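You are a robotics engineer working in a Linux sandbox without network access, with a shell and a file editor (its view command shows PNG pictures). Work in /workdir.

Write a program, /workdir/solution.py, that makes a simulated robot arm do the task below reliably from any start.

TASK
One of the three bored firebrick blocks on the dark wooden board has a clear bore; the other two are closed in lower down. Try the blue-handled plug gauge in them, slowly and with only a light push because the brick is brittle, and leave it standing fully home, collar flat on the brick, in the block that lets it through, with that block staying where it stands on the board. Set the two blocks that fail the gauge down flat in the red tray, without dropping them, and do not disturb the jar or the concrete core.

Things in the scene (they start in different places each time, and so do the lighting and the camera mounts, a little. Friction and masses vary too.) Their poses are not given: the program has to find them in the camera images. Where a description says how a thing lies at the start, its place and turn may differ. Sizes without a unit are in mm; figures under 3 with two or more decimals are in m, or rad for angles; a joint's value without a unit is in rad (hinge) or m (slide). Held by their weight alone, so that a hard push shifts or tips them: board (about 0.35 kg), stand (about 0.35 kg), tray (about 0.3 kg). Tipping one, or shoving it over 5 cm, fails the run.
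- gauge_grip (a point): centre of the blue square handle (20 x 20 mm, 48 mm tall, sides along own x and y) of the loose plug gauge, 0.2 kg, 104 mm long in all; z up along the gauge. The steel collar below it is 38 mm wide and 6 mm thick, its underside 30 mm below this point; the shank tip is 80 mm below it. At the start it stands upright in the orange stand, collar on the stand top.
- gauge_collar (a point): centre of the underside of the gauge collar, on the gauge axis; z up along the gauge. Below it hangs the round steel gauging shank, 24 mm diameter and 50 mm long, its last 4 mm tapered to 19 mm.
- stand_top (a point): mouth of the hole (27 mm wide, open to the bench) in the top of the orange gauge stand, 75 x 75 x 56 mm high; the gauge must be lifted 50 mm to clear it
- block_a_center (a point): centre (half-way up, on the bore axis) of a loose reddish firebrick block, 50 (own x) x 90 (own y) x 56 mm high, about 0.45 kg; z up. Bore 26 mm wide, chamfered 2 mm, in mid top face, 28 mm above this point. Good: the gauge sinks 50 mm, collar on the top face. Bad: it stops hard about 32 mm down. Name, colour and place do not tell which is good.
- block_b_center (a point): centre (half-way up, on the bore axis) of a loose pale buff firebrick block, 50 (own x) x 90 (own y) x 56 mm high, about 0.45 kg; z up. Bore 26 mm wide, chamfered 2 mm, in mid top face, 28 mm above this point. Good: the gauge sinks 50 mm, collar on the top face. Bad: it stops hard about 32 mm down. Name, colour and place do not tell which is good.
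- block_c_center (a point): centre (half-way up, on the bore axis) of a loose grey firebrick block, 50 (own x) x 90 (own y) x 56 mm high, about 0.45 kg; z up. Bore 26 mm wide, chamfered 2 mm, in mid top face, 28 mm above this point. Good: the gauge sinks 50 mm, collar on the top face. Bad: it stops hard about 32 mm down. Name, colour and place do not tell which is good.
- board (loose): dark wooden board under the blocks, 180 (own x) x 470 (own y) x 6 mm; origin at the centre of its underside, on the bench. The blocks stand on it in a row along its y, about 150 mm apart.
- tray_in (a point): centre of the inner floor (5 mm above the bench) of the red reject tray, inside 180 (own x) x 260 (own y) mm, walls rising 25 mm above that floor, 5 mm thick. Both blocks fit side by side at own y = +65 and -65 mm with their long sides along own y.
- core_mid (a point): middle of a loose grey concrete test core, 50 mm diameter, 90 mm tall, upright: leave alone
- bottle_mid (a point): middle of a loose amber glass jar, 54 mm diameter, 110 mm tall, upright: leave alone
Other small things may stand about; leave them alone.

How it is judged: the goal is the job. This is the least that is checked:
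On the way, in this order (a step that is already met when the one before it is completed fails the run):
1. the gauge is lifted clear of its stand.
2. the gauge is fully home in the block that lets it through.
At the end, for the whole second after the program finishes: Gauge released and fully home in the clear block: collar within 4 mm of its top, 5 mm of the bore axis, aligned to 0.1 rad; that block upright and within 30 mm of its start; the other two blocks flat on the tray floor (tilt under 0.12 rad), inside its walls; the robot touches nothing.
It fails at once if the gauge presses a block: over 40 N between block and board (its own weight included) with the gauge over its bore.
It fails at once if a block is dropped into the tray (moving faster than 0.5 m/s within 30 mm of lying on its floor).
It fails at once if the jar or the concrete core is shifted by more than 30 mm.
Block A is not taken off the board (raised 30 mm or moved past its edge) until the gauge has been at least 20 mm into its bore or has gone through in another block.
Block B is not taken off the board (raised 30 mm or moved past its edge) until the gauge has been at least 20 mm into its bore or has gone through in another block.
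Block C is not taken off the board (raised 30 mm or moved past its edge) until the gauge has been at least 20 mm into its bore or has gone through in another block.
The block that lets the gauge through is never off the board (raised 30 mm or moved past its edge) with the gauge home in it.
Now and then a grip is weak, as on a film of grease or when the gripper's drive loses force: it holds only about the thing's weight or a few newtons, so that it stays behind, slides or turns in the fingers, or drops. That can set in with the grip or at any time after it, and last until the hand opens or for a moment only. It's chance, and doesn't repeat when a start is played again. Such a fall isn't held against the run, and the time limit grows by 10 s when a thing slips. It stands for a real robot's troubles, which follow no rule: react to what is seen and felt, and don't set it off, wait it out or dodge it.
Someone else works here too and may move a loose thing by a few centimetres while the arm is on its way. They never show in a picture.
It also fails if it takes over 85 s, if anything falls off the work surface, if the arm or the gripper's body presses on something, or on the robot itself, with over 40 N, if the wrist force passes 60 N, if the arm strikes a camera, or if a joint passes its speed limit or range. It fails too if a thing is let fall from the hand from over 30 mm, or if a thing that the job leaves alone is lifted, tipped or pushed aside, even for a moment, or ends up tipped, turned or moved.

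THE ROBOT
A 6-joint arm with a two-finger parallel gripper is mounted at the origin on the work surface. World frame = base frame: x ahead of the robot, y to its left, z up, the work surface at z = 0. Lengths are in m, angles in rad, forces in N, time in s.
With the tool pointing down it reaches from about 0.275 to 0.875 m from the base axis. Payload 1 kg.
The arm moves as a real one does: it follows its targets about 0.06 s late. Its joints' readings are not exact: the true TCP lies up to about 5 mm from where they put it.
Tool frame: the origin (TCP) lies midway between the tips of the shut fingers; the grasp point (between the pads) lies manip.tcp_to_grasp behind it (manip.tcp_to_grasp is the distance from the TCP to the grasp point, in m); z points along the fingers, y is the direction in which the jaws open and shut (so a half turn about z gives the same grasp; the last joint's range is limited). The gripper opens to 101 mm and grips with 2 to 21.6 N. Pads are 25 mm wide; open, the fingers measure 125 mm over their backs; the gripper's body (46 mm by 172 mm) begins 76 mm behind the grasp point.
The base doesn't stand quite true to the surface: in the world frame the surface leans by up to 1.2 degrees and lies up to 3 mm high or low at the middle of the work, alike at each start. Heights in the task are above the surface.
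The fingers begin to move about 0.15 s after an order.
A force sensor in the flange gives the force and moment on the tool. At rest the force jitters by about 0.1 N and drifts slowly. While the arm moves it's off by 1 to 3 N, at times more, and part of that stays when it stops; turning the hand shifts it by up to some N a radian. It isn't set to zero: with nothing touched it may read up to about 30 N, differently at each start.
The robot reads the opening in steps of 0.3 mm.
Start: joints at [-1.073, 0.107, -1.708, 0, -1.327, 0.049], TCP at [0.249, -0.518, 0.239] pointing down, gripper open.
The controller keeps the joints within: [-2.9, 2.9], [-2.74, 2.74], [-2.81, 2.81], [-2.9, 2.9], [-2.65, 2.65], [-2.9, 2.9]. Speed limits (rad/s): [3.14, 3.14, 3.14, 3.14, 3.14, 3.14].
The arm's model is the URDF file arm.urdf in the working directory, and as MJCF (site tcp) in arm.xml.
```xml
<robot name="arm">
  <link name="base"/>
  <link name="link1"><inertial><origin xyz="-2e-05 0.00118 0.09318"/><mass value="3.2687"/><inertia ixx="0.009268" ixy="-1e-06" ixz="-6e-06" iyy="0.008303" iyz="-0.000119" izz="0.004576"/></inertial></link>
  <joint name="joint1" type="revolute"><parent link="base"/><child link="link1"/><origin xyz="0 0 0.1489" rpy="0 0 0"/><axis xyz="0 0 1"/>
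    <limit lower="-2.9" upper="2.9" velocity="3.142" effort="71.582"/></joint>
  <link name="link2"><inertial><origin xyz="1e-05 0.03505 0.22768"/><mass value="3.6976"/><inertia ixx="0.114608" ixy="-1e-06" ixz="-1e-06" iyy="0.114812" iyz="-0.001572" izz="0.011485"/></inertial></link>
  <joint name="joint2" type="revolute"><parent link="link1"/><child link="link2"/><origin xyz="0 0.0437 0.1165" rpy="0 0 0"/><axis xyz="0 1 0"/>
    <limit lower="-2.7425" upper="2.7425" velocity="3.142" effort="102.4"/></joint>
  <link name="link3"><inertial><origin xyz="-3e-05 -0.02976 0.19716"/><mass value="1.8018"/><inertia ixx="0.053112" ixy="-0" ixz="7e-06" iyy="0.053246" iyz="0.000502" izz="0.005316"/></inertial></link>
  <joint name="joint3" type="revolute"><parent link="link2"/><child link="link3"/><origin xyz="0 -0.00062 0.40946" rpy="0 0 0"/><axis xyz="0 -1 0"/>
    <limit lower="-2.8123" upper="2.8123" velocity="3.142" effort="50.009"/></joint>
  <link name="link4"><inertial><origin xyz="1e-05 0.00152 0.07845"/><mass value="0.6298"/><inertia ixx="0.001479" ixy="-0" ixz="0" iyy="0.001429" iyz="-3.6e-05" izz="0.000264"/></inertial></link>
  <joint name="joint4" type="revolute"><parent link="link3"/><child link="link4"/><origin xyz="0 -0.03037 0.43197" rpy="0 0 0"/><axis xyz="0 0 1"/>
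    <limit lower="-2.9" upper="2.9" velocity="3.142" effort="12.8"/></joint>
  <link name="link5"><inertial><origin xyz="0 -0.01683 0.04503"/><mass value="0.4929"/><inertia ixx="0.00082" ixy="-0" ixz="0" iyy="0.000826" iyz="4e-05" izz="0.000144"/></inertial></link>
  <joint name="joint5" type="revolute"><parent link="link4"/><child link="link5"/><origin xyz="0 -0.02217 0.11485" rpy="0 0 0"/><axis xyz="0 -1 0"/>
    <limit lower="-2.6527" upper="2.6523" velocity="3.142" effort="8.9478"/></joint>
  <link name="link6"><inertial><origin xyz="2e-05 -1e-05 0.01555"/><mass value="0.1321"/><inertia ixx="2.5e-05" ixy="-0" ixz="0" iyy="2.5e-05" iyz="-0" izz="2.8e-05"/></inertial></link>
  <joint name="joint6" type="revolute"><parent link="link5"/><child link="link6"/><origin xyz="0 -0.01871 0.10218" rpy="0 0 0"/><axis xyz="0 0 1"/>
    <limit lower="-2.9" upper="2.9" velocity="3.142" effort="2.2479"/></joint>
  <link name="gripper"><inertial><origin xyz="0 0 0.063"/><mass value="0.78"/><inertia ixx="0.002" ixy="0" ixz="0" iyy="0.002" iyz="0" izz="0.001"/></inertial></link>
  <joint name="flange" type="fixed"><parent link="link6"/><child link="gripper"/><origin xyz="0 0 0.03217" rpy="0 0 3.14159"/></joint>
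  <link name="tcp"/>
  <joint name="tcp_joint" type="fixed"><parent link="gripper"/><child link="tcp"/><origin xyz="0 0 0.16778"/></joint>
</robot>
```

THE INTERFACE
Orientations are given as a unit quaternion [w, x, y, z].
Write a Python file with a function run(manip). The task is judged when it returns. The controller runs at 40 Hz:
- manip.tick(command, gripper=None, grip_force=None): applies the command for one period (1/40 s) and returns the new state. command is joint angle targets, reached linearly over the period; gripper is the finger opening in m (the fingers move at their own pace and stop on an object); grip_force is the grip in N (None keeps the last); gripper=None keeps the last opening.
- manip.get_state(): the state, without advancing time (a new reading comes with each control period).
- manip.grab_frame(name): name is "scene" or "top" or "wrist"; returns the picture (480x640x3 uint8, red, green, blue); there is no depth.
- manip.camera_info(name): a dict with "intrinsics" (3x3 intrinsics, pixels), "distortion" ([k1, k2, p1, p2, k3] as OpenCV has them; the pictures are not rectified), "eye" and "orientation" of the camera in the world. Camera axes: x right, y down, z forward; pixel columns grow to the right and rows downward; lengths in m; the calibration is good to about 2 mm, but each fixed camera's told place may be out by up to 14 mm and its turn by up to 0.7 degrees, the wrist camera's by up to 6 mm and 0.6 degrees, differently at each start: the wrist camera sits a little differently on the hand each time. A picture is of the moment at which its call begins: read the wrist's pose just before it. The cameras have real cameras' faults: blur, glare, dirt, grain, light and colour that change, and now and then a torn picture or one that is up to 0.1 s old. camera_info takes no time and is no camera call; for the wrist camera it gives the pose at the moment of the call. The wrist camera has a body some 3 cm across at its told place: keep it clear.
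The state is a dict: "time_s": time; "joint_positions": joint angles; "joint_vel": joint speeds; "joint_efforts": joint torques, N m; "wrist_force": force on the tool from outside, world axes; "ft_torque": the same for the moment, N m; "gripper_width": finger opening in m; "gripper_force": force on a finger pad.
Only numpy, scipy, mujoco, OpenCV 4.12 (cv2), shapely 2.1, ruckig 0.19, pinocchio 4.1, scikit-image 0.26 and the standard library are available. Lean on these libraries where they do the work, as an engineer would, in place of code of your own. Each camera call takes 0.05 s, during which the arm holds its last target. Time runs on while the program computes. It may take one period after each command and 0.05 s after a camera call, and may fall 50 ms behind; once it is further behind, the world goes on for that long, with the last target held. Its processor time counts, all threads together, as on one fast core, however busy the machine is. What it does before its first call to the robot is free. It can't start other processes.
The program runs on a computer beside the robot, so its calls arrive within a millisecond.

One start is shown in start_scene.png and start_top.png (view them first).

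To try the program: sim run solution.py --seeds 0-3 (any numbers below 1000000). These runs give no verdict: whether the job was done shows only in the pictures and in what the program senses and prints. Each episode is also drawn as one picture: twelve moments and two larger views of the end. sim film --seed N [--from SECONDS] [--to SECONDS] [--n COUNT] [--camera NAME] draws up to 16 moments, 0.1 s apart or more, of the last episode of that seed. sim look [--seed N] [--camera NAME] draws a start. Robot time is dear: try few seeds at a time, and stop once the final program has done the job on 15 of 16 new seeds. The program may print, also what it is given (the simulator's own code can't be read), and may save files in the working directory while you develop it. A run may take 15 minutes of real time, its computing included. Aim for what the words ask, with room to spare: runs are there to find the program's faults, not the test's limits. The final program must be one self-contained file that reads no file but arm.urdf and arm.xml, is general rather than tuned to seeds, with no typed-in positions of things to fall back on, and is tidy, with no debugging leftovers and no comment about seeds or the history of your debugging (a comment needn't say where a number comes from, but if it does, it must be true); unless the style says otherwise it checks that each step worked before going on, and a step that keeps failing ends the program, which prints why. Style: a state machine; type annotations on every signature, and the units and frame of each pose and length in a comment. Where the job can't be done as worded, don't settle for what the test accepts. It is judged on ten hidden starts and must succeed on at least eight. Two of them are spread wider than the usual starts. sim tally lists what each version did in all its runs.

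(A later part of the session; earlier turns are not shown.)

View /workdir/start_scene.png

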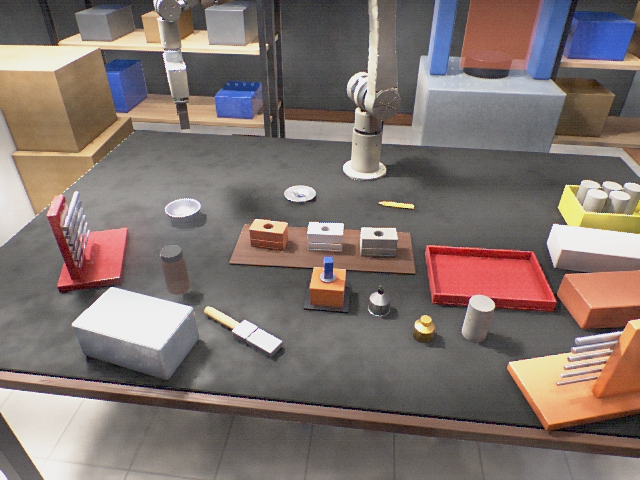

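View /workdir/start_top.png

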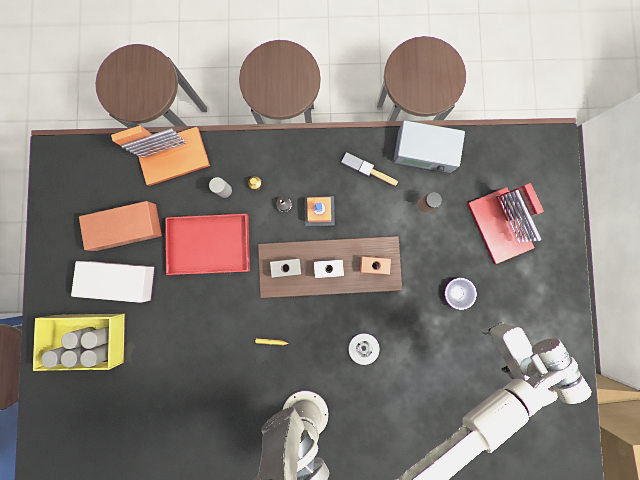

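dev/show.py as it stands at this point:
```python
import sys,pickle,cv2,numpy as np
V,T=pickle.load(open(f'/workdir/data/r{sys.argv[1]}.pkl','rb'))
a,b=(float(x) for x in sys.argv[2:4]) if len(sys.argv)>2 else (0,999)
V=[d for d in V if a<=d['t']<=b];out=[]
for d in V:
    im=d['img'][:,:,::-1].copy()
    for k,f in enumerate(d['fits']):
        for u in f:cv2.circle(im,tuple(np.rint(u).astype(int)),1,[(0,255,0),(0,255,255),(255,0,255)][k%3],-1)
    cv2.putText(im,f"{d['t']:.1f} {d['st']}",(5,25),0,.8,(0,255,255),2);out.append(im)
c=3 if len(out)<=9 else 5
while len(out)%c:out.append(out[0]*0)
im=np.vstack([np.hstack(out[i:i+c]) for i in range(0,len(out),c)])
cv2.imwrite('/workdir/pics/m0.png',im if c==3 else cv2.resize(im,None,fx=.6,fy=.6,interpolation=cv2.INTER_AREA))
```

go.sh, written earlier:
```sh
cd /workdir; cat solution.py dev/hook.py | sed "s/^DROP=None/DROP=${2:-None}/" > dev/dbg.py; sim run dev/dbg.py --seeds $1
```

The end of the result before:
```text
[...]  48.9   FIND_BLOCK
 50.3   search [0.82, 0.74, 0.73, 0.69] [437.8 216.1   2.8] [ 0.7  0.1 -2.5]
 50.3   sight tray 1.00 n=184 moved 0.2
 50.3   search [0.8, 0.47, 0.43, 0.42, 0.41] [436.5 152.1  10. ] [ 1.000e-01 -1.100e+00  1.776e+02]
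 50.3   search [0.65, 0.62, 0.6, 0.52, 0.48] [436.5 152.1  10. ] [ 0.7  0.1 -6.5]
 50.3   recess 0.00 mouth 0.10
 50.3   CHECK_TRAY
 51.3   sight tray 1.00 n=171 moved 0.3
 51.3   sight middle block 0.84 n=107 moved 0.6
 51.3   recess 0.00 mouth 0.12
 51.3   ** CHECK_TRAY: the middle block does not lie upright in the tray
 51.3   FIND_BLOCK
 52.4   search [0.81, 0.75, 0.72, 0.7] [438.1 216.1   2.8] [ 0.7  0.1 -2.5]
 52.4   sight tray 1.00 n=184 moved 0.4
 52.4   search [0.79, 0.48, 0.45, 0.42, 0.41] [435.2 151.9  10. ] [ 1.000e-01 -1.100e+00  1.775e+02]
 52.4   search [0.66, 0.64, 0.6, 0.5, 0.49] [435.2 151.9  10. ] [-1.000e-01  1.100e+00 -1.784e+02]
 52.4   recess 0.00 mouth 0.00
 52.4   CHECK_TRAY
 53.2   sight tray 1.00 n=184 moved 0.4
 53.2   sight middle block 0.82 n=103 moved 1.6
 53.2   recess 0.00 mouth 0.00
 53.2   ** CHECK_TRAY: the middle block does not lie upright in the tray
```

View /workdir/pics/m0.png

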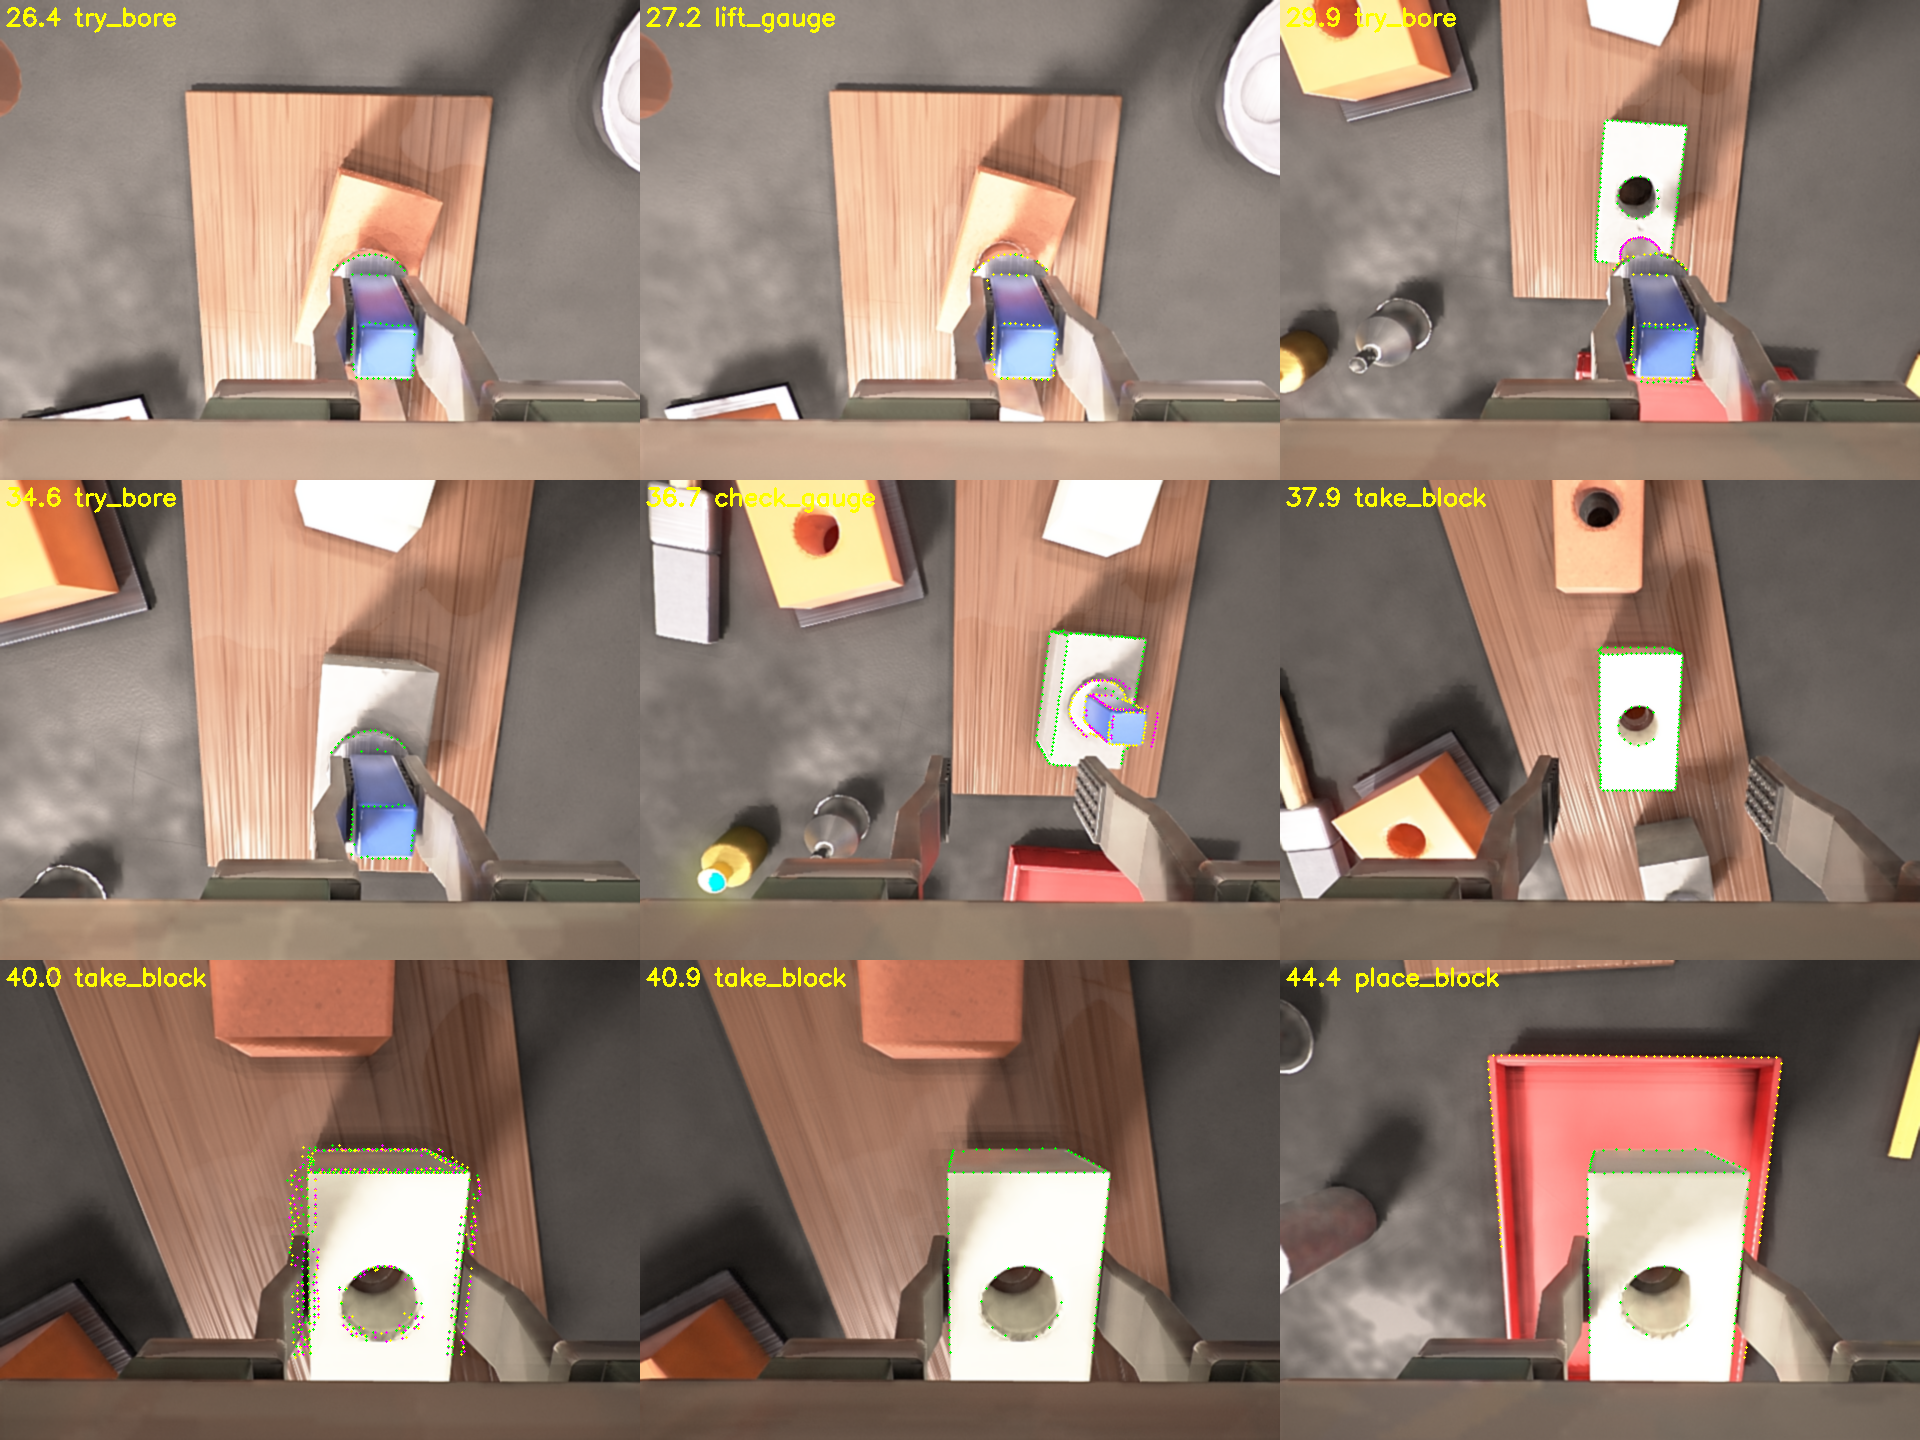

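```bash
cd /workdir; python3 dev/show.py 25 48 52.5
```

View /workdir/pics/m0.png

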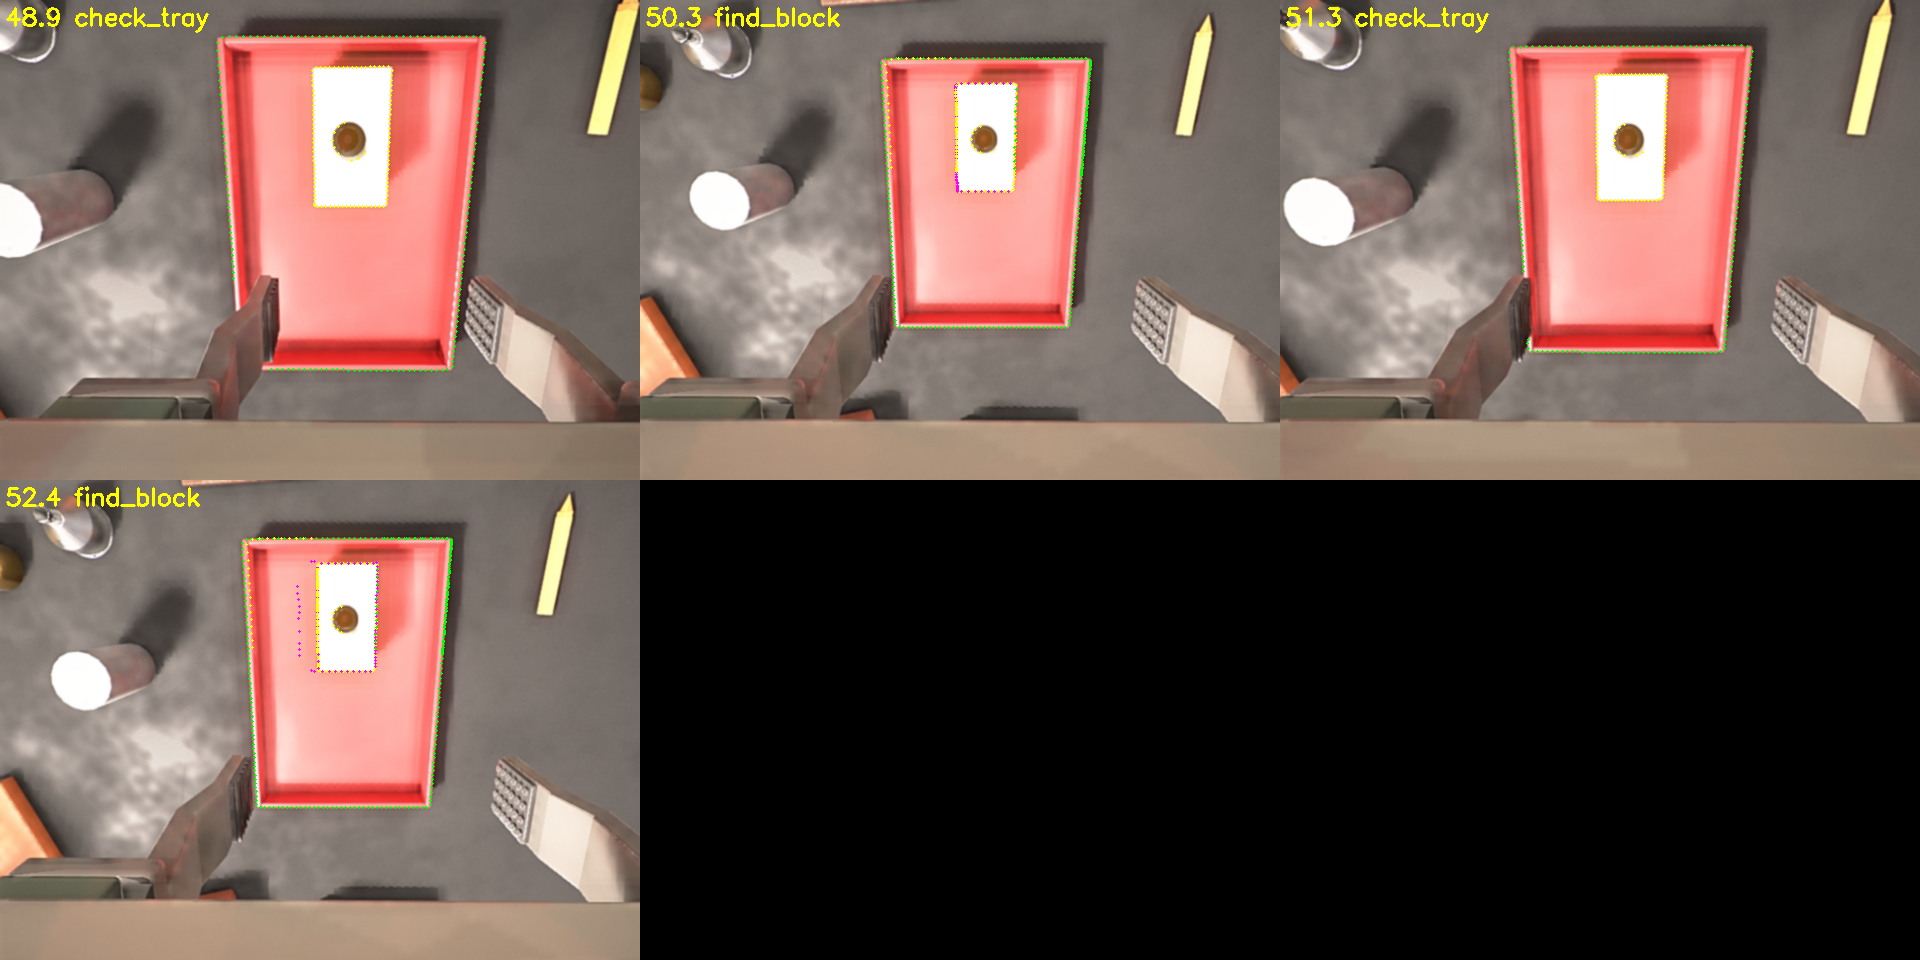

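```bash
cd /workdir && grep -n "def face_seen" -A32 solution.py; grep -n "face_seen" solution.py; grep -n "def check_tray" -A50 solution.py; cat dev/go.sh; ls data | tail -20
```

```bash
cd /workdir && cat solution.py | sed -n 1,700p
```

```text
428:def face_seen(view: View, block: Array) -> Shape | None:
429-    """What the face taken for the top of a block at a pose shows: MOUTH, RECESS or neither."""
430-    square, mouth = (view.match_edges(shape, block, 3).support for shape in (RECESS, MOUTH))
431-    if square > max(mouth, 0.45):
432-        return RECESS
433-    return MOUTH if mouth > 0.2 else None
434-
435-
436-@dataclass
437-class Sighting:
438-    view: View
439-    name: str
440-    rest: float  # m, the thing's underside above the work surface
441-    fit: Fit
442-
443-
444-def adjust_mount(sightings: list[Sighting], mount: Array,
445-                 surface: Array) -> tuple[Array, Array, dict[str, Array], Array]:
446-    """Adjust the wrist camera's mount (pose in the tool frame) and the work surface's pose to sightings.
447-
448-    Returns the mount, the surface, the things' poses and each sighting's median misfit (pixels).
449-    """
450-    starts = {}
451-    for sighting in sightings:
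452-        local = inverse(surface) @ sighting.fit.pose
453-        starts[sighting.name] = shift(local[0, 3], local[1, 3], sighting.rest, yaw_of(local))
454-    # Unknowns, in sigmas: the mount's offset and turn, the surface's height and lean, each thing's x, y and yaw.
455-    sigma = np.r_[0.004, 0.004, 0.002, [0.007] * 3, 0.005, 0.015, 0.015, np.tile((0.05, 0.05, 0.5), len(starts))]
456-    to_tools = [inverse(sighting.view.tool) for sighting in sightings]
457-
458-    def unpack(x: Array) -> tuple[Array, Array, dict[str, Array]]:
459-        x = x * sigma
460-        plane = surface @ pose((0, 0, x[6]), (x[7], x[8], 0))
428:def face_seen(view: View, block: Array) -> Shape | None:
1300:            if fit is None or not self.lies_in_tray(fit.pose) or face_seen(view, fit.pose) is not MOUTH:
1338:        if face_seen(view, block.pose) is RECESS:
1293:    def check_tray(self) -> State:
1294-        """Confirm by sight that every block put in the tray lies flat there, the right way up."""
1295-        self.hover(self.tray.pose, 0.18 + 0.03 * self.faults[State.CHECK_TRAY])
1296-        view = self.cameras.view()
1297-        self.locate_tray(view)
1298-        for block in self.trayed:
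1299-            fit = self.sight(view, block, NEAR_SURFACE)
1300-            if fit is None or not self.lies_in_tray(fit.pose) or face_seen(view, fit.pose) is not MOUTH:
1301-                self.trayed.remove(block)
1302-                self.block = block
1303-                raise Lost(f"the {block.name} does not lie upright in the tray")
1304-            block.pose = fit.pose
1305-        if len(self.trayed) == 1 and self.free_slot(1.0) is None:
1306-            self.block = self.trayed.pop()
1307-            return State.TAKE_BLOCK
1308-        self.faults.clear()
1309-        return self.next_block()
1310-
1311-    def find_block(self) -> State:
1312-        """Look for a lost block: on a bored face or on its side, flat or propped on something."""
1313-        block = self.block
1314-        self.arm.grip(WIDE_OPEN)
1315-        view, area, extent = self.search_view(self.faults[State.FIND_BLOCK])
1316-        if view.tool is not None and view.shows(self.tray.top[:3, 3]):
1317-            with suppress(Fault):
1318-                self.locate_tray(view)
1319-        others = [other.pose for other in self.blocks if other is not block]
1320-        props = [pose((0, 0, lift), turn) for lift, turn in (
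1321-            (0, (0, 0, 0)), (0.012, (0.3, 0, 0)), (0.012, (-0.3, 0, 0)), (0.01, (0, 0.4, 0)), (0.01, (0, -0.4, 0)))]
1322-        on_side = shift(z=(BLOCK_SIZE[0] - BLOCK_HEIGHT) / 2) @ rolled(np.pi / 2)
1323-        candidates = []
1324-        # A bored face also matches the plain outline of a side, so a match with a bore gets a bonus.
1325-        for template, attitude, bonus in ((BLOCK_TOP, np.eye(4), 0.3), (BLOCK_SIDE, on_side, 0.0)):
1326-            top = shift(z=template.level)
1327-            for score, found in view.search(template, area @ shift(z=0.008), extent, 0.002, count=5, apart=0.03):
1328-                if score > 0.56 and all(distance(found, other) > 0.045 for other in others):
1329-                    guesses = [found @ top @ prop @ inverse(top) @ attitude for prop in props]
1330-                    fit = view.best_fit(BLOCK, guesses, PROPPED, (8, 5, 3, 2))
1331-                    candidates.append((2 * score + bonus + fit.support * (len(fit.points) > 70), fit.pose))
1332-        merit, found = max(candidates, key=lambda pair: pair[0], default=(0.0, block.pose))
1333-        if merit < 1.95:
1334-            raise Fault("cannot find the block")
1335-        block.pose, block.rest = found, self.height(found)
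1336-        if view.tool is None or tilt(found) > np.pi / 4:
1337-            view = self.face_block()
1338-        if face_seen(view, block.pose) is RECESS:
1339-            block.pose = block.pose @ rolled(np.pi)
1340-        self.faults[State.FIND_BLOCK] = 0
1341-        if tilt(block.pose) > np.pi / 4:
1342-            return State.TAKE_FALLEN_BLOCK
1343-        if not self.lies_in_tray(block.pose):
cd /workdir; cat solution.py dev/hook.py | sed "s/^DROP=None/DROP=${2:-None}/" > dev/dbg.py; sim run dev/dbg.py --seeds $1
r25.log
r25.pkl
r3.log
r3.pkl
r4.log
r4.pkl
r5.log
r5.pkl
r6.log
r6.pkl
r7.log
r7.pkl
r8.log
r8.pkl
r9.log
r9.pkl
sc
top
w0.png
wr
```

```text
"""Plug-gauge three firebrick blocks, leave the gauge in the clear one and tray the other two.

A fixed camera finds the things roughly. The wrist camera then calibrates its own mount and
measures each thing, and each grip, by fitting edge models. Bores and the tray floor are felt for.

Units are m, rad, N and s. A pose is a 4x4 matrix; unless a comment says otherwise it is given in
the world (robot base) frame. Tool frame: origin at the TCP, z along the fingers, y along the jaws.
"""
from __future__ import annotations

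from collections import Counter
from contextlib import suppress
from dataclasses import dataclass, field
from enum import Enum, auto
from itertools import combinations
from typing import Any, Callable, Sequence

import cv2
import mujoco
import numpy as np
from scipy.optimize import least_squares
from scipy.spatial.transform import Rotation
from shapely.geometry import LineString, Point, Polygon

cv2.setNumThreads(1)

Array = np.ndarray
Vector = Sequence[float] | np.ndarray

# Sizes of the things, m.
BLOCK_SIZE = (0.050, 0.090, 0.056)  # own x, y, z
BLOCK_HEIGHT = BLOCK_SIZE[2]
BORE_RADIUS = 0.013
RECESS_WIDTH = 0.028  # the square recess in a block's underside
BOARD_SIZE = (0.180, 0.470, 0.006)  # own x, y, z
TRAY_SIZE = (0.190, 0.270, 0.030)  # own x, y, z, over the walls
TRAY_WALL = 0.005  # thickness of the walls and of the floor
TRAY_SLOT = 0.065  # a block's place along the tray's own y, to either side
STAND_SIZE = (0.075, 0.075, 0.056)  # own x, y, z
SHANK_LENGTH, SHANK_RADIUS, TAPER_LENGTH = 0.050, 0.012, 0.004
COLLAR_HEIGHT, COLLAR_RADIUS = 0.006, 0.019
HANDLE_WIDTH, HANDLE_HEIGHT = 0.020, 0.048
HANDLE_FACE = 0.0193  # width as seen, the edges being rounded
GAUGE_TOP = COLLAR_HEIGHT + HANDLE_HEIGHT  # above the collar's underside


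# ---------------------------------------------------------------------------------------------
# Poses
# ---------------------------------------------------------------------------------------------

def pose(position: Vector = (0, 0, 0), turn: Vector = (0, 0, 0)) -> Array:
    """Pose from a position (m) and a rotation vector (rad), both in the parent frame."""
    result = np.eye(4)
    result[:3, :3] = cv2.Rodrigues(np.array(turn, float))[0]
    result[:3, 3] = position
    return result


def shift(x: float = 0.0, y: float = 0.0, z: float = 0.0, yaw: float = 0.0) -> Array:
    """Pose from an offset (m) and a turn about z (rad), in the parent frame."""
    return pose((x, y, z), (0, 0, yaw))


def inverse(frame: Array) -> Array:
    return np.linalg.inv(frame)


def apply(frame: Array, points: Vector) -> Array:
    """Carry points (m) from a frame into its parent."""
    return np.asarray(points) @ frame[:3, :3].T + frame[:3, 3]


def yaw_of(frame: Array) -> float:
    """Heading (rad) of a frame's x axis about its parent's z."""
    return float(np.arctan2(frame[1, 0], frame[0, 0]))


def turn_of(frame: Array) -> Array:
    """Rotation vector (rad) of a frame in its parent."""
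    return Rotation.from_matrix(frame[:3, :3]).as_rotvec()


def between(start: Array, goal: Array, share: float) -> Array:
    """The pose a share of the way from one pose to another, all in the same frame."""
    result = start @ pose(turn=share * turn_of(inverse(start) @ goal))
    result[:3, 3] = start[:3, 3] + share * (goal[:3, 3] - start[:3, 3])
    return result


def wrap(angle: float) -> float:
    return (angle + np.pi) % (2 * np.pi) - np.pi


def unit(vectors: Array) -> Array:
    return vectors / (np.linalg.norm(vectors, axis=-1, keepdims=True) + 1e-12)


# ---------------------------------------------------------------------------------------------
# Shapes: edges to look for, and solids that hide edges. Lengths in m, in the thing's own frame.
# ---------------------------------------------------------------------------------------------

def line(start: Vector, end: Vector, step: float) -> Array:
    """Edge samples, one row each: point (m) and unit tangent."""
    span = np.subtract(end, start)
    count = max(2, round(np.linalg.norm(span) / step))
    share = (np.arange(count)[:, None] + 0.75) / (count + 0.5)
    return np.hstack([start + share * span, np.tile(unit(span), (count, 1))])


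def corners(width: float, length: float, z: float) -> Array:
    return np.array([(i * width / 2, j * length / 2, z) for i, j in ((1, 1), (-1, 1), (-1, -1), (1, -1))])


def rectangle(width: float, length: float, z: float, step: float) -> Array:
    ring = corners(width, length, z)
    return np.vstack([line(ring[i - 1], ring[i], step) for i in range(4)])


def circle(radius: float, z: float, count: int) -> Array:
    angle = np.linspace(0, 2 * np.pi, count, endpoint=False)
    cos, sin, zero = np.cos(angle), np.sin(angle), np.zeros(count)
    return np.column_stack([radius * cos, radius * sin, zero + z, -sin, cos, zero])


def box_edges(width: float, length: float, low: float, high: float, step: float) -> Array:
    uprights = [line(a, b, 2 * step) for a, b in zip(corners(width, length, low), corners(width, length, high))]
    return np.vstack([rectangle(width, length, high, step), rectangle(width, length, low, 2 * step), *uprights])


def box_solid(low: Vector, high: Vector) -> Array:
    """A convex solid, one row per face: outward normal and offset (m)."""
    return np.column_stack([np.vstack([np.eye(3), -np.eye(3)]), np.r_[high, np.negative(low)]])


def centred_solid(width: float, length: float, low: float, high: float) -> Array:
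    return box_solid((-width / 2, -length / 2, low), (width / 2, length / 2, high))


def round_solid(radius: float, low: float, high: float) -> Array:
    sides = np.column_stack([circle(1.0, 0.0, 20)[:, :3], np.full(20, radius)])
    return np.vstack([sides, (0, 0, 1, high), (0, 0, -1, -low)])


def carried(solid: Array, frame: Array) -> Array:
    """A solid carried from a frame into its parent, grown by 1.5 mm."""
    normals = solid[:, :3] @ frame[:3, :3].T
    return np.column_stack([normals, solid[:, 3] + normals @ frame[:3, 3] + 0.0015])


def hidden_by(solids: Sequence[Array], eye: Array, points: Array) -> Array:
    """Which points have a solid between them and the eye (all in one frame, m)."""
    hidden = np.zeros(len(points), bool)
    for solid in solids:
        room = solid[:, 3] - 0.0004 - solid[:, :3] @ eye
        rate = (points - eye) @ solid[:, :3].T
        crossing = room / np.where(np.abs(rate) < 1e-9, 1e-9, rate)
        enter = np.where(rate < 0, crossing, 0.0).max(axis=1)
        leave = np.where(rate >= 0, crossing, 1.0).min(axis=1)
        hidden |= enter < np.minimum(leave, 1.0)
    return hidden


def hand_solids(opening: float) -> list[Array]:
    """Generous bounds of the fingers and the gripper's body, tool frame; opening in m."""
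    solids = [centred_solid(0.046, 0.172, -0.120, -0.090)]
    for half_x, inner, outer, back, front in ((0.013, 0.0, 0.016, -0.03, 0.004), (0.016, 0.008, 0.034, -0.09, -0.025)):
        near, far = opening / 2 + inner, opening / 2 + outer
        solids += [box_solid((-half_x, near, back), (half_x, far, front)),
                   box_solid((-half_x, -far, back), (half_x, -near, front))]
    return solids


@dataclass
class Shape:
    edges: Array
    solids: list[Array] = field(default_factory=list)
    shank: bool = False  # whether the outline of the gauge's shank belongs to it

    def visible_edges(self, eye: Array) -> Array:
        """Edge samples that face an eye at the given point (m, own frame)."""
        edges = self.edges
        if self.shank:
            side = SHANK_RADIUS * unit(np.array([-eye[1], eye[0], 0.0]))
            end = np.array([0, 0, TAPER_LENGTH - SHANK_LENGTH])
            edges = np.vstack([edges, line(side, side + end, 0.002), line(-side, end - side, 0.002)])
        return edges[~hidden_by(self.solids, eye, edges[:, :3])]


@dataclass
class Template:
    """What a thing shows from above: edges and colour spots lying near one level (own z, m)."""
    level: float
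    edges: Array
    period: float  # rad of yaw after which it looks the same
    colours: dict[str, Array] = field(default_factory=dict)


# Own frames: block, board, stand and tray at the middle of the underside; gauge under its collar.
BLOCK = Shape(np.vstack([box_edges(*BLOCK_SIZE[:2], 0, BLOCK_HEIGHT, 0.003),
                         circle(BORE_RADIUS + 0.0005, BLOCK_HEIGHT - 0.001, 16)]),
              [centred_solid(*BLOCK_SIZE[:2], 0, BLOCK_HEIGHT - 0.0012)])
MOUTH = Shape(circle(BORE_RADIUS + 0.0005, BLOCK_HEIGHT - 0.001, 40))
RECESS = Shape(rectangle(RECESS_WIDTH, RECESS_WIDTH, BLOCK_HEIGHT, 0.002))  # as it shows on an upturned block
BOARD = Shape(rectangle(*BOARD_SIZE, 0.010))
TRAY = Shape(rectangle(*TRAY_SIZE, 0.005))
GAUGE_SOLIDS = [centred_solid(HANDLE_FACE, HANDLE_FACE, COLLAR_HEIGHT, GAUGE_TOP),
                round_solid(COLLAR_RADIUS, 0, COLLAR_HEIGHT), round_solid(SHANK_RADIUS, TAPER_LENGTH - SHANK_LENGTH, 0)]
GAUGE_HEAD = Shape(np.vstack([box_edges(HANDLE_FACE, HANDLE_FACE, COLLAR_HEIGHT, GAUGE_TOP - 0.0003, 0.002),
                              circle(COLLAR_RADIUS, COLLAR_HEIGHT, 48)]), GAUGE_SOLIDS)
GAUGE = Shape(np.vstack([GAUGE_HEAD.edges, circle(COLLAR_RADIUS, 0, 32),
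                         circle(SHANK_RADIUS, TAPER_LENGTH - SHANK_LENGTH, 32)]), GAUGE_SOLIDS, shank=True)
HELD_HEAD = Shape(GAUGE_HEAD.edges[np.abs(GAUGE_HEAD.edges[:, 5]) < 0.5], GAUGE_SOLIDS)  # pads hide the long edges
SHANK_END = Shape(circle(SHANK_RADIUS, TAPER_LENGTH - SHANK_LENGTH, 56), GAUGE_SOLIDS, shank=True)
HELD_GAUGE = Shape(np.vstack([HELD_HEAD.edges, SHANK_END.edges]), GAUGE_SOLIDS, shank=True)
STAND = Shape(rectangle(*STAND_SIZE, 0.003), [centred_solid(0.03, 0.03, STAND_SIZE[2], STAND_SIZE[2] + GAUGE_TOP)])

BOARD_TOP = Template(BOARD_SIZE[2], rectangle(*BOARD_SIZE, 0.022), np.pi,
                     {"warm": rectangle(0.15, 0.44, BOARD_SIZE[2], 0.08)})
TRAY_TOP = Template(TRAY_SIZE[2], rectangle(*TRAY_SIZE, 0.018), np.pi,
                    {"red": rectangle(0.182, 0.262, TRAY_SIZE[2], 0.04)})
BLOCK_TOP = Template(BLOCK_HEIGHT, np.vstack([rectangle(*BLOCK_SIZE, 0.007), circle(BORE_RADIUS, BLOCK_HEIGHT, 16)]),
                     np.pi, {"dark": circle(0.005, BLOCK_HEIGHT, 4)})
BLOCK_SIDE = Template(BLOCK_SIZE[0], rectangle(BLOCK_HEIGHT, BLOCK_SIZE[1], BLOCK_SIZE[0], 0.007), np.pi)
STAND_TOP = Template(STAND_SIZE[2], rectangle(*STAND_SIZE, 0.007), np.pi / 2,
                     {"warm": rectangle(0.058, 0.058, STAND_SIZE[2], 0.015),
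                      "blue": circle(0.004, STAND_SIZE[2] + GAUGE_TOP, 4)})
HANDLE_TOP = Template(GAUGE_TOP, np.vstack([rectangle(HANDLE_WIDTH, HANDLE_WIDTH, GAUGE_TOP, 0.003),
                                            circle(COLLAR_RADIUS, COLLAR_HEIGHT, 16)]),
                      np.pi / 2, {"blue": circle(0.006, GAUGE_TOP, 8)})
# A fallen gauge, in a frame on the ground under its collar with x towards the handle.
FALLEN_GAUGE_TOP = Template(
    0.02,
    np.vstack([line((x0, y0, 0.02), (x1, y1, 0.02), 0.004) for side in (1, -1) for x0, y0, x1, y1 in (
        (COLLAR_HEIGHT, side * 0.0115, GAUGE_TOP, side * 0.0115), (GAUGE_TOP, 0, GAUGE_TOP, side * 0.01),
        (0, side * SHANK_RADIUS, -SHANK_LENGTH, side * SHANK_RADIUS), (-SHANK_LENGTH, 0, -SHANK_LENGTH, side * 0.01),
        (0, side * COLLAR_RADIUS, COLLAR_HEIGHT, side * COLLAR_RADIUS),
        (COLLAR_HEIGHT, 0, COLLAR_HEIGHT, side * COLLAR_RADIUS))]),
    2 * np.pi, {"blue": line((0.012, 0, 0.03), (0.05, 0, 0.03), 0.005)})


# ---------------------------------------------------------------------------------------------
# Vision
# ---------------------------------------------------------------------------------------------

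@dataclass
class Freedom:
    """How far a fit may leave its guess: sigmas along (m) and about (rad) the axes of a pivot frame."""
    sigma: tuple[float, ...]
    pivot: Array = field(default_factory=pose)  # in the thing's own frame


ON_SURFACE = Freedom((0.02, 0.02, 0.0005, 0.002, 0.002, 0.2))
NEAR_SURFACE = Freedom((0.02, 0.02, 0.006, 0.015, 0.015, 0.2))
PROPPED = Freedom((0.01, 0.01, 0.01, 0.1, 0.1, 0.1))
SEATED = Freedom((0.001, 0.001, 0.0005, 0.002, 0.002, 0.2))
ON_ITS_TIP = Freedom((0.0005, 0.0005, 0.0015, 0.04, 0.04, 0.2), shift(z=-SHANK_LENGTH))
LYING = Freedom((0.002, 0.002, 0.008, 0.05, 0.05, 0.3))
JUST_GRIPPED = (0.001, 0.001, 0.0003, 0.004, 0.004, 0.02)  # sigmas at the pads, tool axes
SLIPPING = (0.002, 0.0003, 0.005, 0.004, 0.03, 0.005)
SWINGING = (0.0002, 0.0002, 0.0002, 0.02, 0.04, 0.002)
GOOD_SUPPORT = 0.55


@dataclass
class Fit:
    pose: Array  # the thing's own frame in the world
    support: float  # share of the expected edges that were seen
    points: Array  # the matched model points, m, own frame
    pixels: Array  # where each was seen
    normals: Array  # the edge's normal there, in the picture


@dataclass
class View:
    """An undistorted picture with the pose of its camera and, for the wrist camera, of the tool."""
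    image: Array
    intrinsics: Array
    camera: Array  # world pose; x right, y down, z forward
    tool: Array | None = None  # world pose
    screens: list[Array] = field(default_factory=list)  # solids in the way, tool frame

    def project(self, points: Array) -> Array:
        """Pixels of points given in the camera frame (m)."""
        return points[:, :2] / points[:, 2:] * self.intrinsics.diagonal()[:2] + self.intrinsics[:2, 2]

    def sample(self, pixels: Array) -> Array:
        return cv2.remap(self.image, pixels.astype(np.float32), None, cv2.INTER_LINEAR, borderMode=cv2.BORDER_REPLICATE)

    def match_edges(self, shape: Shape, guess: Array, reach: int) -> Fit:
        """For each visible model edge, the picture's likeliest edge within `reach` pixels across it."""
        edges = shape.visible_edges(apply(inverse(guess), self.camera[:3, 3]))
        if self.tool is not None:
            to_tool = inverse(self.tool)
            eye = apply(to_tool, self.camera[:3, 3])
            edges = edges[~hidden_by(self.screens, eye, apply(to_tool @ guess, edges[:, :3]))]
        in_camera = inverse(self.camera) @ guess
        pixels = self.project(apply(in_camera, edges[:, :3]))
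        along = unit(self.project(apply(in_camera, edges[:, :3] + 0.001 * edges[:, 3:])) - pixels)
        inside = np.all((pixels > 6) & (pixels < np.array(self.image.shape[1::-1]) - 6), axis=1)
        edges, pixels, along = edges[inside], pixels[inside], along[inside]
        across = along[:, ::-1] * (1, -1)
        if len(edges) < 20:
            return Fit(guess, 0.0, edges[:0, :3], pixels[:0], across[:0])
        steps = np.arange(-reach - 2, reach + 3)
        grid = pixels[:, None] + steps[:, None] * across[:, None]
        ahead, middle, behind = (self.sample(grid + k * along[:, None]) for k in (2, 0, -2))
        profile = (ahead + middle + behind) / 3
        slope = np.linalg.norm(profile[:, 2:] - profile[:, :-2], axis=2) / 2
        drift = np.linalg.norm(ahead - behind, axis=2)[:, 2:-2] / 4
        left, centre, right = slope[:, :-2], slope[:, 1:-1], slope[:, 2:]
< truncated lines 311-394 >
...eight in layout:
                window = maps[key][margin + y:margin + y + rows, margin + x:margin + x + columns]
                cv2.scaleAdd(window, weight, score, score)
        best = scores.max(axis=0) / (1 + 0.35 * len(template.colours))
        matches = []
        for _ in range(count):
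            _, value, _, (x, y) = cv2.minMaxLoc(best)
            matches.append((value, around @ shift(*((x, y) - half) * cell, yaw=yaws[scores[:, y, x].argmax()])))
            cv2.circle(best, (x, y), int(apart / cell), -1.0, -1)
        return matches


def feature_maps(flat: Array, cell: float, colours: list[str]) -> dict[int | str, Array]:
    """Per-cell evidence, 0 to 1, for an edge along each of eight headings and for the named colours."""
    dx, dy = (cv2.Sobel(flat, cv2.CV_32F, i, 1 - i, scale=1 / 8) for i in (1, 0))
    xx, xy, yy = (cv2.transform(a * b, np.ones((1, 3), np.float32)) for a, b in ((dx, dx), (dx, dy), (dy, dy)))
    across = [np.sqrt(np.abs(xx * float(np.sin(a) ** 2) - xy * float(np.sin(2 * a)) + yy * float(np.cos(a) ** 2)))
              for a in np.arange(8) * np.pi / 8]
    maps: dict[int | str, Array] = {}
    for k in range(8):
        strength = np.maximum(across[k] - 1.5 * across[(k + 4) % 8], 0)
        maps[k] = cv2.GaussianBlur(strength / (strength + 8), (3, 3), 0.7)
    red, green, blue = cv2.split(flat)
    for colour in colours:
        if colour == "dark":
            side = int(0.04 / cell) | 1
            excess = cv2.morphologyEx(green, cv2.MORPH_BLACKHAT, np.ones((side, side), np.uint8)) / 2
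        else:
            excess = {"red": red - green - np.abs(green - blue), "warm": red - blue, "blue": blue - red}[colour]
        excess = np.maximum(excess - 4, 0)
        maps[colour] = excess / (excess + 15)
    return maps


def face_seen(view: View, block: Array) -> Shape | None:
    """What the face taken for the top of a block at a pose shows: MOUTH, RECESS or neither."""
    square, mouth = (view.match_edges(shape, block, 3).support for shape in (RECESS, MOUTH))
    if square > max(mouth, 0.45):
        return RECESS
    return MOUTH if mouth > 0.2 else None


@dataclass
class Sighting:
    view: View
    name: str
    rest: float  # m, the thing's underside above the work surface
    fit: Fit


def adjust_mount(sightings: list[Sighting], mount: Array,
                 surface: Array) -> tuple[Array, Array, dict[str, Array], Array]:
    """Adjust the wrist camera's mount (pose in the tool frame) and the work surface's pose to sightings.

    Returns the mount, the surface, the things' poses and each sighting's median misfit (pixels).
    """
    starts = {}
    for sighting in sightings:
        local = inverse(surface) @ sighting.fit.pose
        starts[sighting.name] = shift(local[0, 3], local[1, 3], sighting.rest, yaw_of(local))
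    # Unknowns, in sigmas: the mount's offset and turn, the surface's height and lean, each thing's x, y and yaw.
    sigma = np.r_[0.004, 0.004, 0.002, [0.007] * 3, 0.005, 0.015, 0.015, np.tile((0.05, 0.05, 0.5), len(starts))]
    to_tools = [inverse(sighting.view.tool) for sighting in sightings]

    def unpack(x: Array) -> tuple[Array, Array, dict[str, Array]]:
        x = x * sigma
        plane = surface @ pose((0, 0, x[6]), (x[7], x[8], 0))
        things = {name: plane @ start @ shift(dx, dy, 0, turn)
                  for (name, start), (dx, dy, turn) in zip(starts.items(), x[9:].reshape(-1, 3))}
        return mount @ pose(x[:3], x[3:6]), plane, things

    def misfits(x: Array) -> list[Array]:
        camera, _, things = unpack(x)
        to_camera = inverse(camera)
        return [seen.view.misfit(seen.fit, to_camera @ to_tool @ things[seen.name])
                for seen, to_tool in zip(sightings, to_tools)]

    def residuals(x: Array) -> Array:
        errors = np.concatenate(misfits(x))
        return np.r_[0.4 * errors / (1 + errors ** 2) ** 0.25, x]

    best = least_squares(residuals, np.zeros(len(sigma)), method="lm", ftol=1e-4, xtol=1e-4).x
    return *unpack(best), np.array([np.median(np.abs(errors)) for errors in misfits(best)])


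# ---------------------------------------------------------------------------------------------
# Arm
# ---------------------------------------------------------------------------------------------

PERIOD = 0.025  # s
JOINT_SPEED, JOINT_SPEED_CAP = 2.2, 2.6  # rad/s: planned peak, and the most ever commanded
JOINT_MARGIN = 0.06  # rad, kept from the ends of the ranges
ACCELERATION = 1.5  # m/s^2, planned peak
GRIP_FORCE = 21.0  # N
FORCE_PER_TURN = 10.0  # N/rad allowed for the sensor's shift when the hand turns


class Fault(Exception):
    """A step did not work; the message says how."""


class Lost(Fault):
    """The thing being handled is no longer where it should be."""


class Arm:
    """Straight-line moves, the gripper and the force sensor."""

    def __init__(self, manip: Any) -> None:
        self.manip = manip
        self.model = mujoco.MjModel.from_xml_path("arm.xml")
        self.data = mujoco.MjData(self.model)
        self.state = manip.get_state()
        self.joints = np.array(self.state["joint_positions"])  # last command, rad
        self.target = self.forward(self.joints)  # tool pose being followed
        self.solution = self.joints  # rad, the joint angles that give it
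        self.held_width = 0.0  # m between the pads while a thing is held, else 0
        self.forces = [np.array(self.state["wrist_force"])]  # latest readings, N, world axes

    @property
    def tool(self) -> Array:
        """Measured tool pose."""
        return self.forward(self.state["joint_positions"])

    @property
    def opening(self) -> float:
        return float(self.state["gripper_width"])

    def force(self, samples: int = 1) -> Array:
        """Mean of the latest wrist force readings: N, world axes, with the sensor's offset."""
        return np.mean(self.forces[-samples:], axis=0)

    def forward(self, joints: Array) -> Array:
        self.data.qpos[:] = joints
        mujoco.mj_kinematics(self.model, self.data)
        tool = np.eye(4)
        tool[:3, :3], tool[:3, 3] = self.data.site("tcp").xmat.reshape(3, 3), self.data.site("tcp").xpos
        return tool

    def solve(self, goal: Array, joints: Array) -> Array:
        """Joint angles (rad) for a tool pose, near the given ones."""
        jacobian = np.zeros((6, 6))
        for _ in range(20):
            tool = self.forward(joints)
            error = np.r_[goal[:3, 3] - tool[:3, 3], turn_of(goal @ inverse(tool))]
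            if np.abs(error).max() < 1e-5:
                if np.all(np.abs(joints) < self.model.jnt_range[:, 1] - JOINT_MARGIN):
                    return joints
                break
            mujoco.mj_comPos(self.model, self.data)
            mujoco.mj_jacSite(self.model, self.data, jacobian[:3], jacobian[3:], self.data.site("tcp").id)
            joints = joints + jacobian.T @ np.linalg.solve(jacobian @ jacobian.T + 1e-5 * np.eye(6), error)
        raise Fault("a pose is out of the arm's reach")

    def plan(self, *goals: Array) -> Array:
        """Joint angles (rad) at ten even steps along each straight line through some tool poses."""
        knots = [self.solution]
        for start, goal in zip((self.target, *goals), goals):
            for share in np.linspace(0.1, 1, 10):
                knots.append(self.solve(between(start, goal, share), knots[-1]))
        return np.array(knots)

    def can_reach(self, goals: Sequence[Array]) -> bool:
        try:
            self.plan(*goals)
        except Fault:
            return False
        return True

    def easiest(self, goals: Sequence[Array]) -> Array:
        """The tool pose, of several, that takes the least joint travel and wrist wind-up."""
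        def cost(goal: Array) -> float:
            knots = self.plan(goal)
            wind_up = abs(knots[-1, 5])
            turn = np.linalg.norm(turn_of(inverse(self.target) @ goal))
            return float(np.abs(np.diff(knots, axis=0)).sum() + turn + 0.3 * wind_up + 10 * max(0, wind_up - 2.6))

        reachable = [goal for goal in goals if self.can_reach([goal])]
        if not reachable:
            raise Fault("a pose is out of the arm's reach")
        return min(reachable, key=cost)

    def tick(self, target: Array | None = None, opening: float | None = None) -> None:
        """One control period towards a tool pose, or holding still."""
        if target is not None:
            self.target = target
            self.solution = self.solve(target, self.solution)
        step = self.solution - self.joints
        self.joints = self.joints + step / max(1.0, np.abs(step).max() / (JOINT_SPEED_CAP * PERIOD))
        self.state = self.manip.tick(self.joints, opening, GRIP_FORCE)
        self.forces = self.forces[-20:] + [np.array(self.state["wrist_force"])]
        if self.held_width and self.opening < self.held_width - 0.006:
            self.held_width = 0.0
            raise Lost("the thing slipped out of the fingers")

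    def wait(self, seconds: float) -> None:
        for _ in range(round(seconds / PERIOD)):
            self.tick()

    def move(self, goal: Array, speed: float = 0.6, bump: float = 16.0) -> None:
        """Move the tool straight to a pose at a peak speed (m/s); back off if the force changes by `bump` (N)."""
        start = self.target
        distance = float(np.linalg.norm(goal[:3, 3] - start[:3, 3]))
        sweep = 10 * float(np.abs(np.diff(self.plan(goal), axis=0)).max())
        duration = max(1.875 * distance / speed, 1.875 * sweep / JOINT_SPEED,
                       np.sqrt(5.8 * distance / ACCELERATION), np.sqrt(0.7 * sweep), 0.1)
        turn = float(np.linalg.norm(turn_of(inverse(start) @ goal)))
        tare, trail = self.force(3), []
        for phase in np.linspace(0, 1, int(duration / PERIOD) + 2)[1:]:
            share = phase ** 3 * (10 - 15 * phase + 6 * phase ** 2)
            trail.append(self.target)
            self.tick(between(start, goal, share))
            if np.linalg.norm(self.force(2) - tare) > bump + FORCE_PER_TURN * turn * share:
                for earlier in trail[:-11:-1]:
                    self.tick(earlier)
                self.wait(0.2)
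                raise Fault("the hand bumped into something")

    def press(self, up: Array, travel: float, speed: float, push: float) -> None:
        """Creep against the direction `up` (world) for at most `travel` (m) at `speed` (m/s), giving way
        sideways, until a push of about `push` (N) stops the tool; then ease off.
        """
        self.wait(0.15)
        start, tare = self.target, self.force(4)
        advance, aside, heights = 0.0, np.zeros(3), []
        stopped = False
        while not stopped and advance < travel and len(heights) * PERIOD < travel / speed + 3:
            force = self.force(2) - tare
            against = float(force @ up)
            sideways = force - against * up
            aside += unit(sideways) * np.clip(np.linalg.norm(sideways) - 1.5, 0, 3) * 0.002 * PERIOD
            aside *= 0.006 / max(0.006, np.linalg.norm(aside))
            advance += speed * PERIOD * np.clip((push - against) / (0.6 * push), 0, 1)
            self.tick(pose(aside - advance * up) @ start)
            heights.append(self.tool[:3, 3] @ up)
            stopped = against > 0.7 * push and len(heights) > 8 and heights[-9] - heights[-1] < 0.0005
        self.move(pose(up * max(0.0, heights[-1] - self.target[:3, 3] @ up - 0.0005)) @ self.target, bump=30.0)

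    def grip(self, opening: float) -> float:
        """Send the fingers to an opening (m), wait for them to stop and return where they did."""
        self.held_width = 0.0
        self.tick(opening=opening)
        self.wait(0.2)
        history = [self.opening]
        while len(history) < 60 and (len(history) < 5 or abs(history[-1] - history[-4]) > 0.0007):
            self.tick()
            history.append(self.opening)
        return self.opening


class Cameras:
    """Takes clean, undistorted pictures and keeps the wrist camera's mount."""

    def __init__(self, arm: Arm) -> None:
        self.arm = arm
        self.manip = arm.manip
        self.mount = inverse(arm.tool) @ self.told_pose("wrist")  # tool frame
        self.lens_maps: dict[str, tuple[Array, Array]] = {}

    def told_pose(self, name: str) -> Array:
        info = self.manip.camera_info(name)
        return pose(info["eye"], Rotation.from_quat(np.roll(info["orientation"], -1)).as_rotvec())

    def view(self, name: str = "wrist", settle: float = 0.2) -> View:
        """The median of three pictures taken after `settle` (s): it drops a torn or late one and some grain."""
        self.arm.wait(settle)
        tool = self.arm.tool
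        a, b, c = (self.manip.grab_frame(name) for _ in range(3))
        median = np.maximum(np.minimum(a, b), np.minimum(np.maximum(a, b), c))
        info = self.manip.camera_info(name)
        intrinsics = np.array(info["intrinsics"])
        if name not in self.lens_maps:
            self.lens_maps[name] = cv2.initUndistortRectifyMap(
                intrinsics, np.array(info["distortion"]), None, intrinsics, median.shape[1::-1], cv2.CV_16SC2)
        image = cv2.remap(median, *self.lens_maps[name], cv2.INTER_LINEAR, borderMode=cv2.BORDER_REPLICATE)
        image = cv2.GaussianBlur(image.astype(np.float32), (5, 5), 0.7)
        if name != "wrist":
            return View(image, intrinsics, self.told_pose(name))
        return View(image, intrinsics, tool @ self.mount, tool, hand_solids(self.arm.opening))


# ---------------------------------------------------------------------------------------------
# The job
# ---------------------------------------------------------------------------------------------

DOWN = pose(turn=(np.pi, 0, 0))  # the tool pointing down, in a frame whose z is up
WORK_AREA, WORK_EXTENT = shift(0.55), (0.33, 0.65)  # middle (world) and half sizes (m) of the reach ahead
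TRAVEL_HEIGHT = 0.150  # m, empty fingertips above the surface
CARRY_HEIGHT = 0.120  # m, a carried block's underside above the surface
CARRY_SPEED = 0.4  # m/s, peak
PASSING_GAP = 0.100  # m, from a carried block's middle to the standing gauge
HOVER = 0.030  # m, the carried gauge's tip above a block
TRIAL_LIFT = 0.014  # m, after which a new grip is checked
GAUGE_TIP_HEIGHT = COLLAR_HEIGHT + 0.008  # m, fingertips in the gauge frame: the collar ends any slide
BLOCK_TIP_HEIGHT = 0.023  # m, fingertips in the block frame
GAUGE_OPENING, FALLEN_OPENING, BLOCK_OPENING, WIDE_OPEN = 0.052, 0.042, 0.078, 0.101  # m
BLOCKED_DEPTH = 0.032  # m, where a closed bore stops the gauge
MOUTH_STEP = 0.0035  # m, between tries when the tip lands on the rim
PROBE_SPEED, PROBE_PUSH = 0.020, 6.0  # m/s, N
MAX_FAULTS = 4  # per state, since the job last made progress
LAST_LOOK_BY = 80.0  # s; any later, there is no time for a second look at the gauge


class State(Enum):
    SURVEY = auto()
    CALIBRATE = auto()
    TAKE_GAUGE = auto()
```

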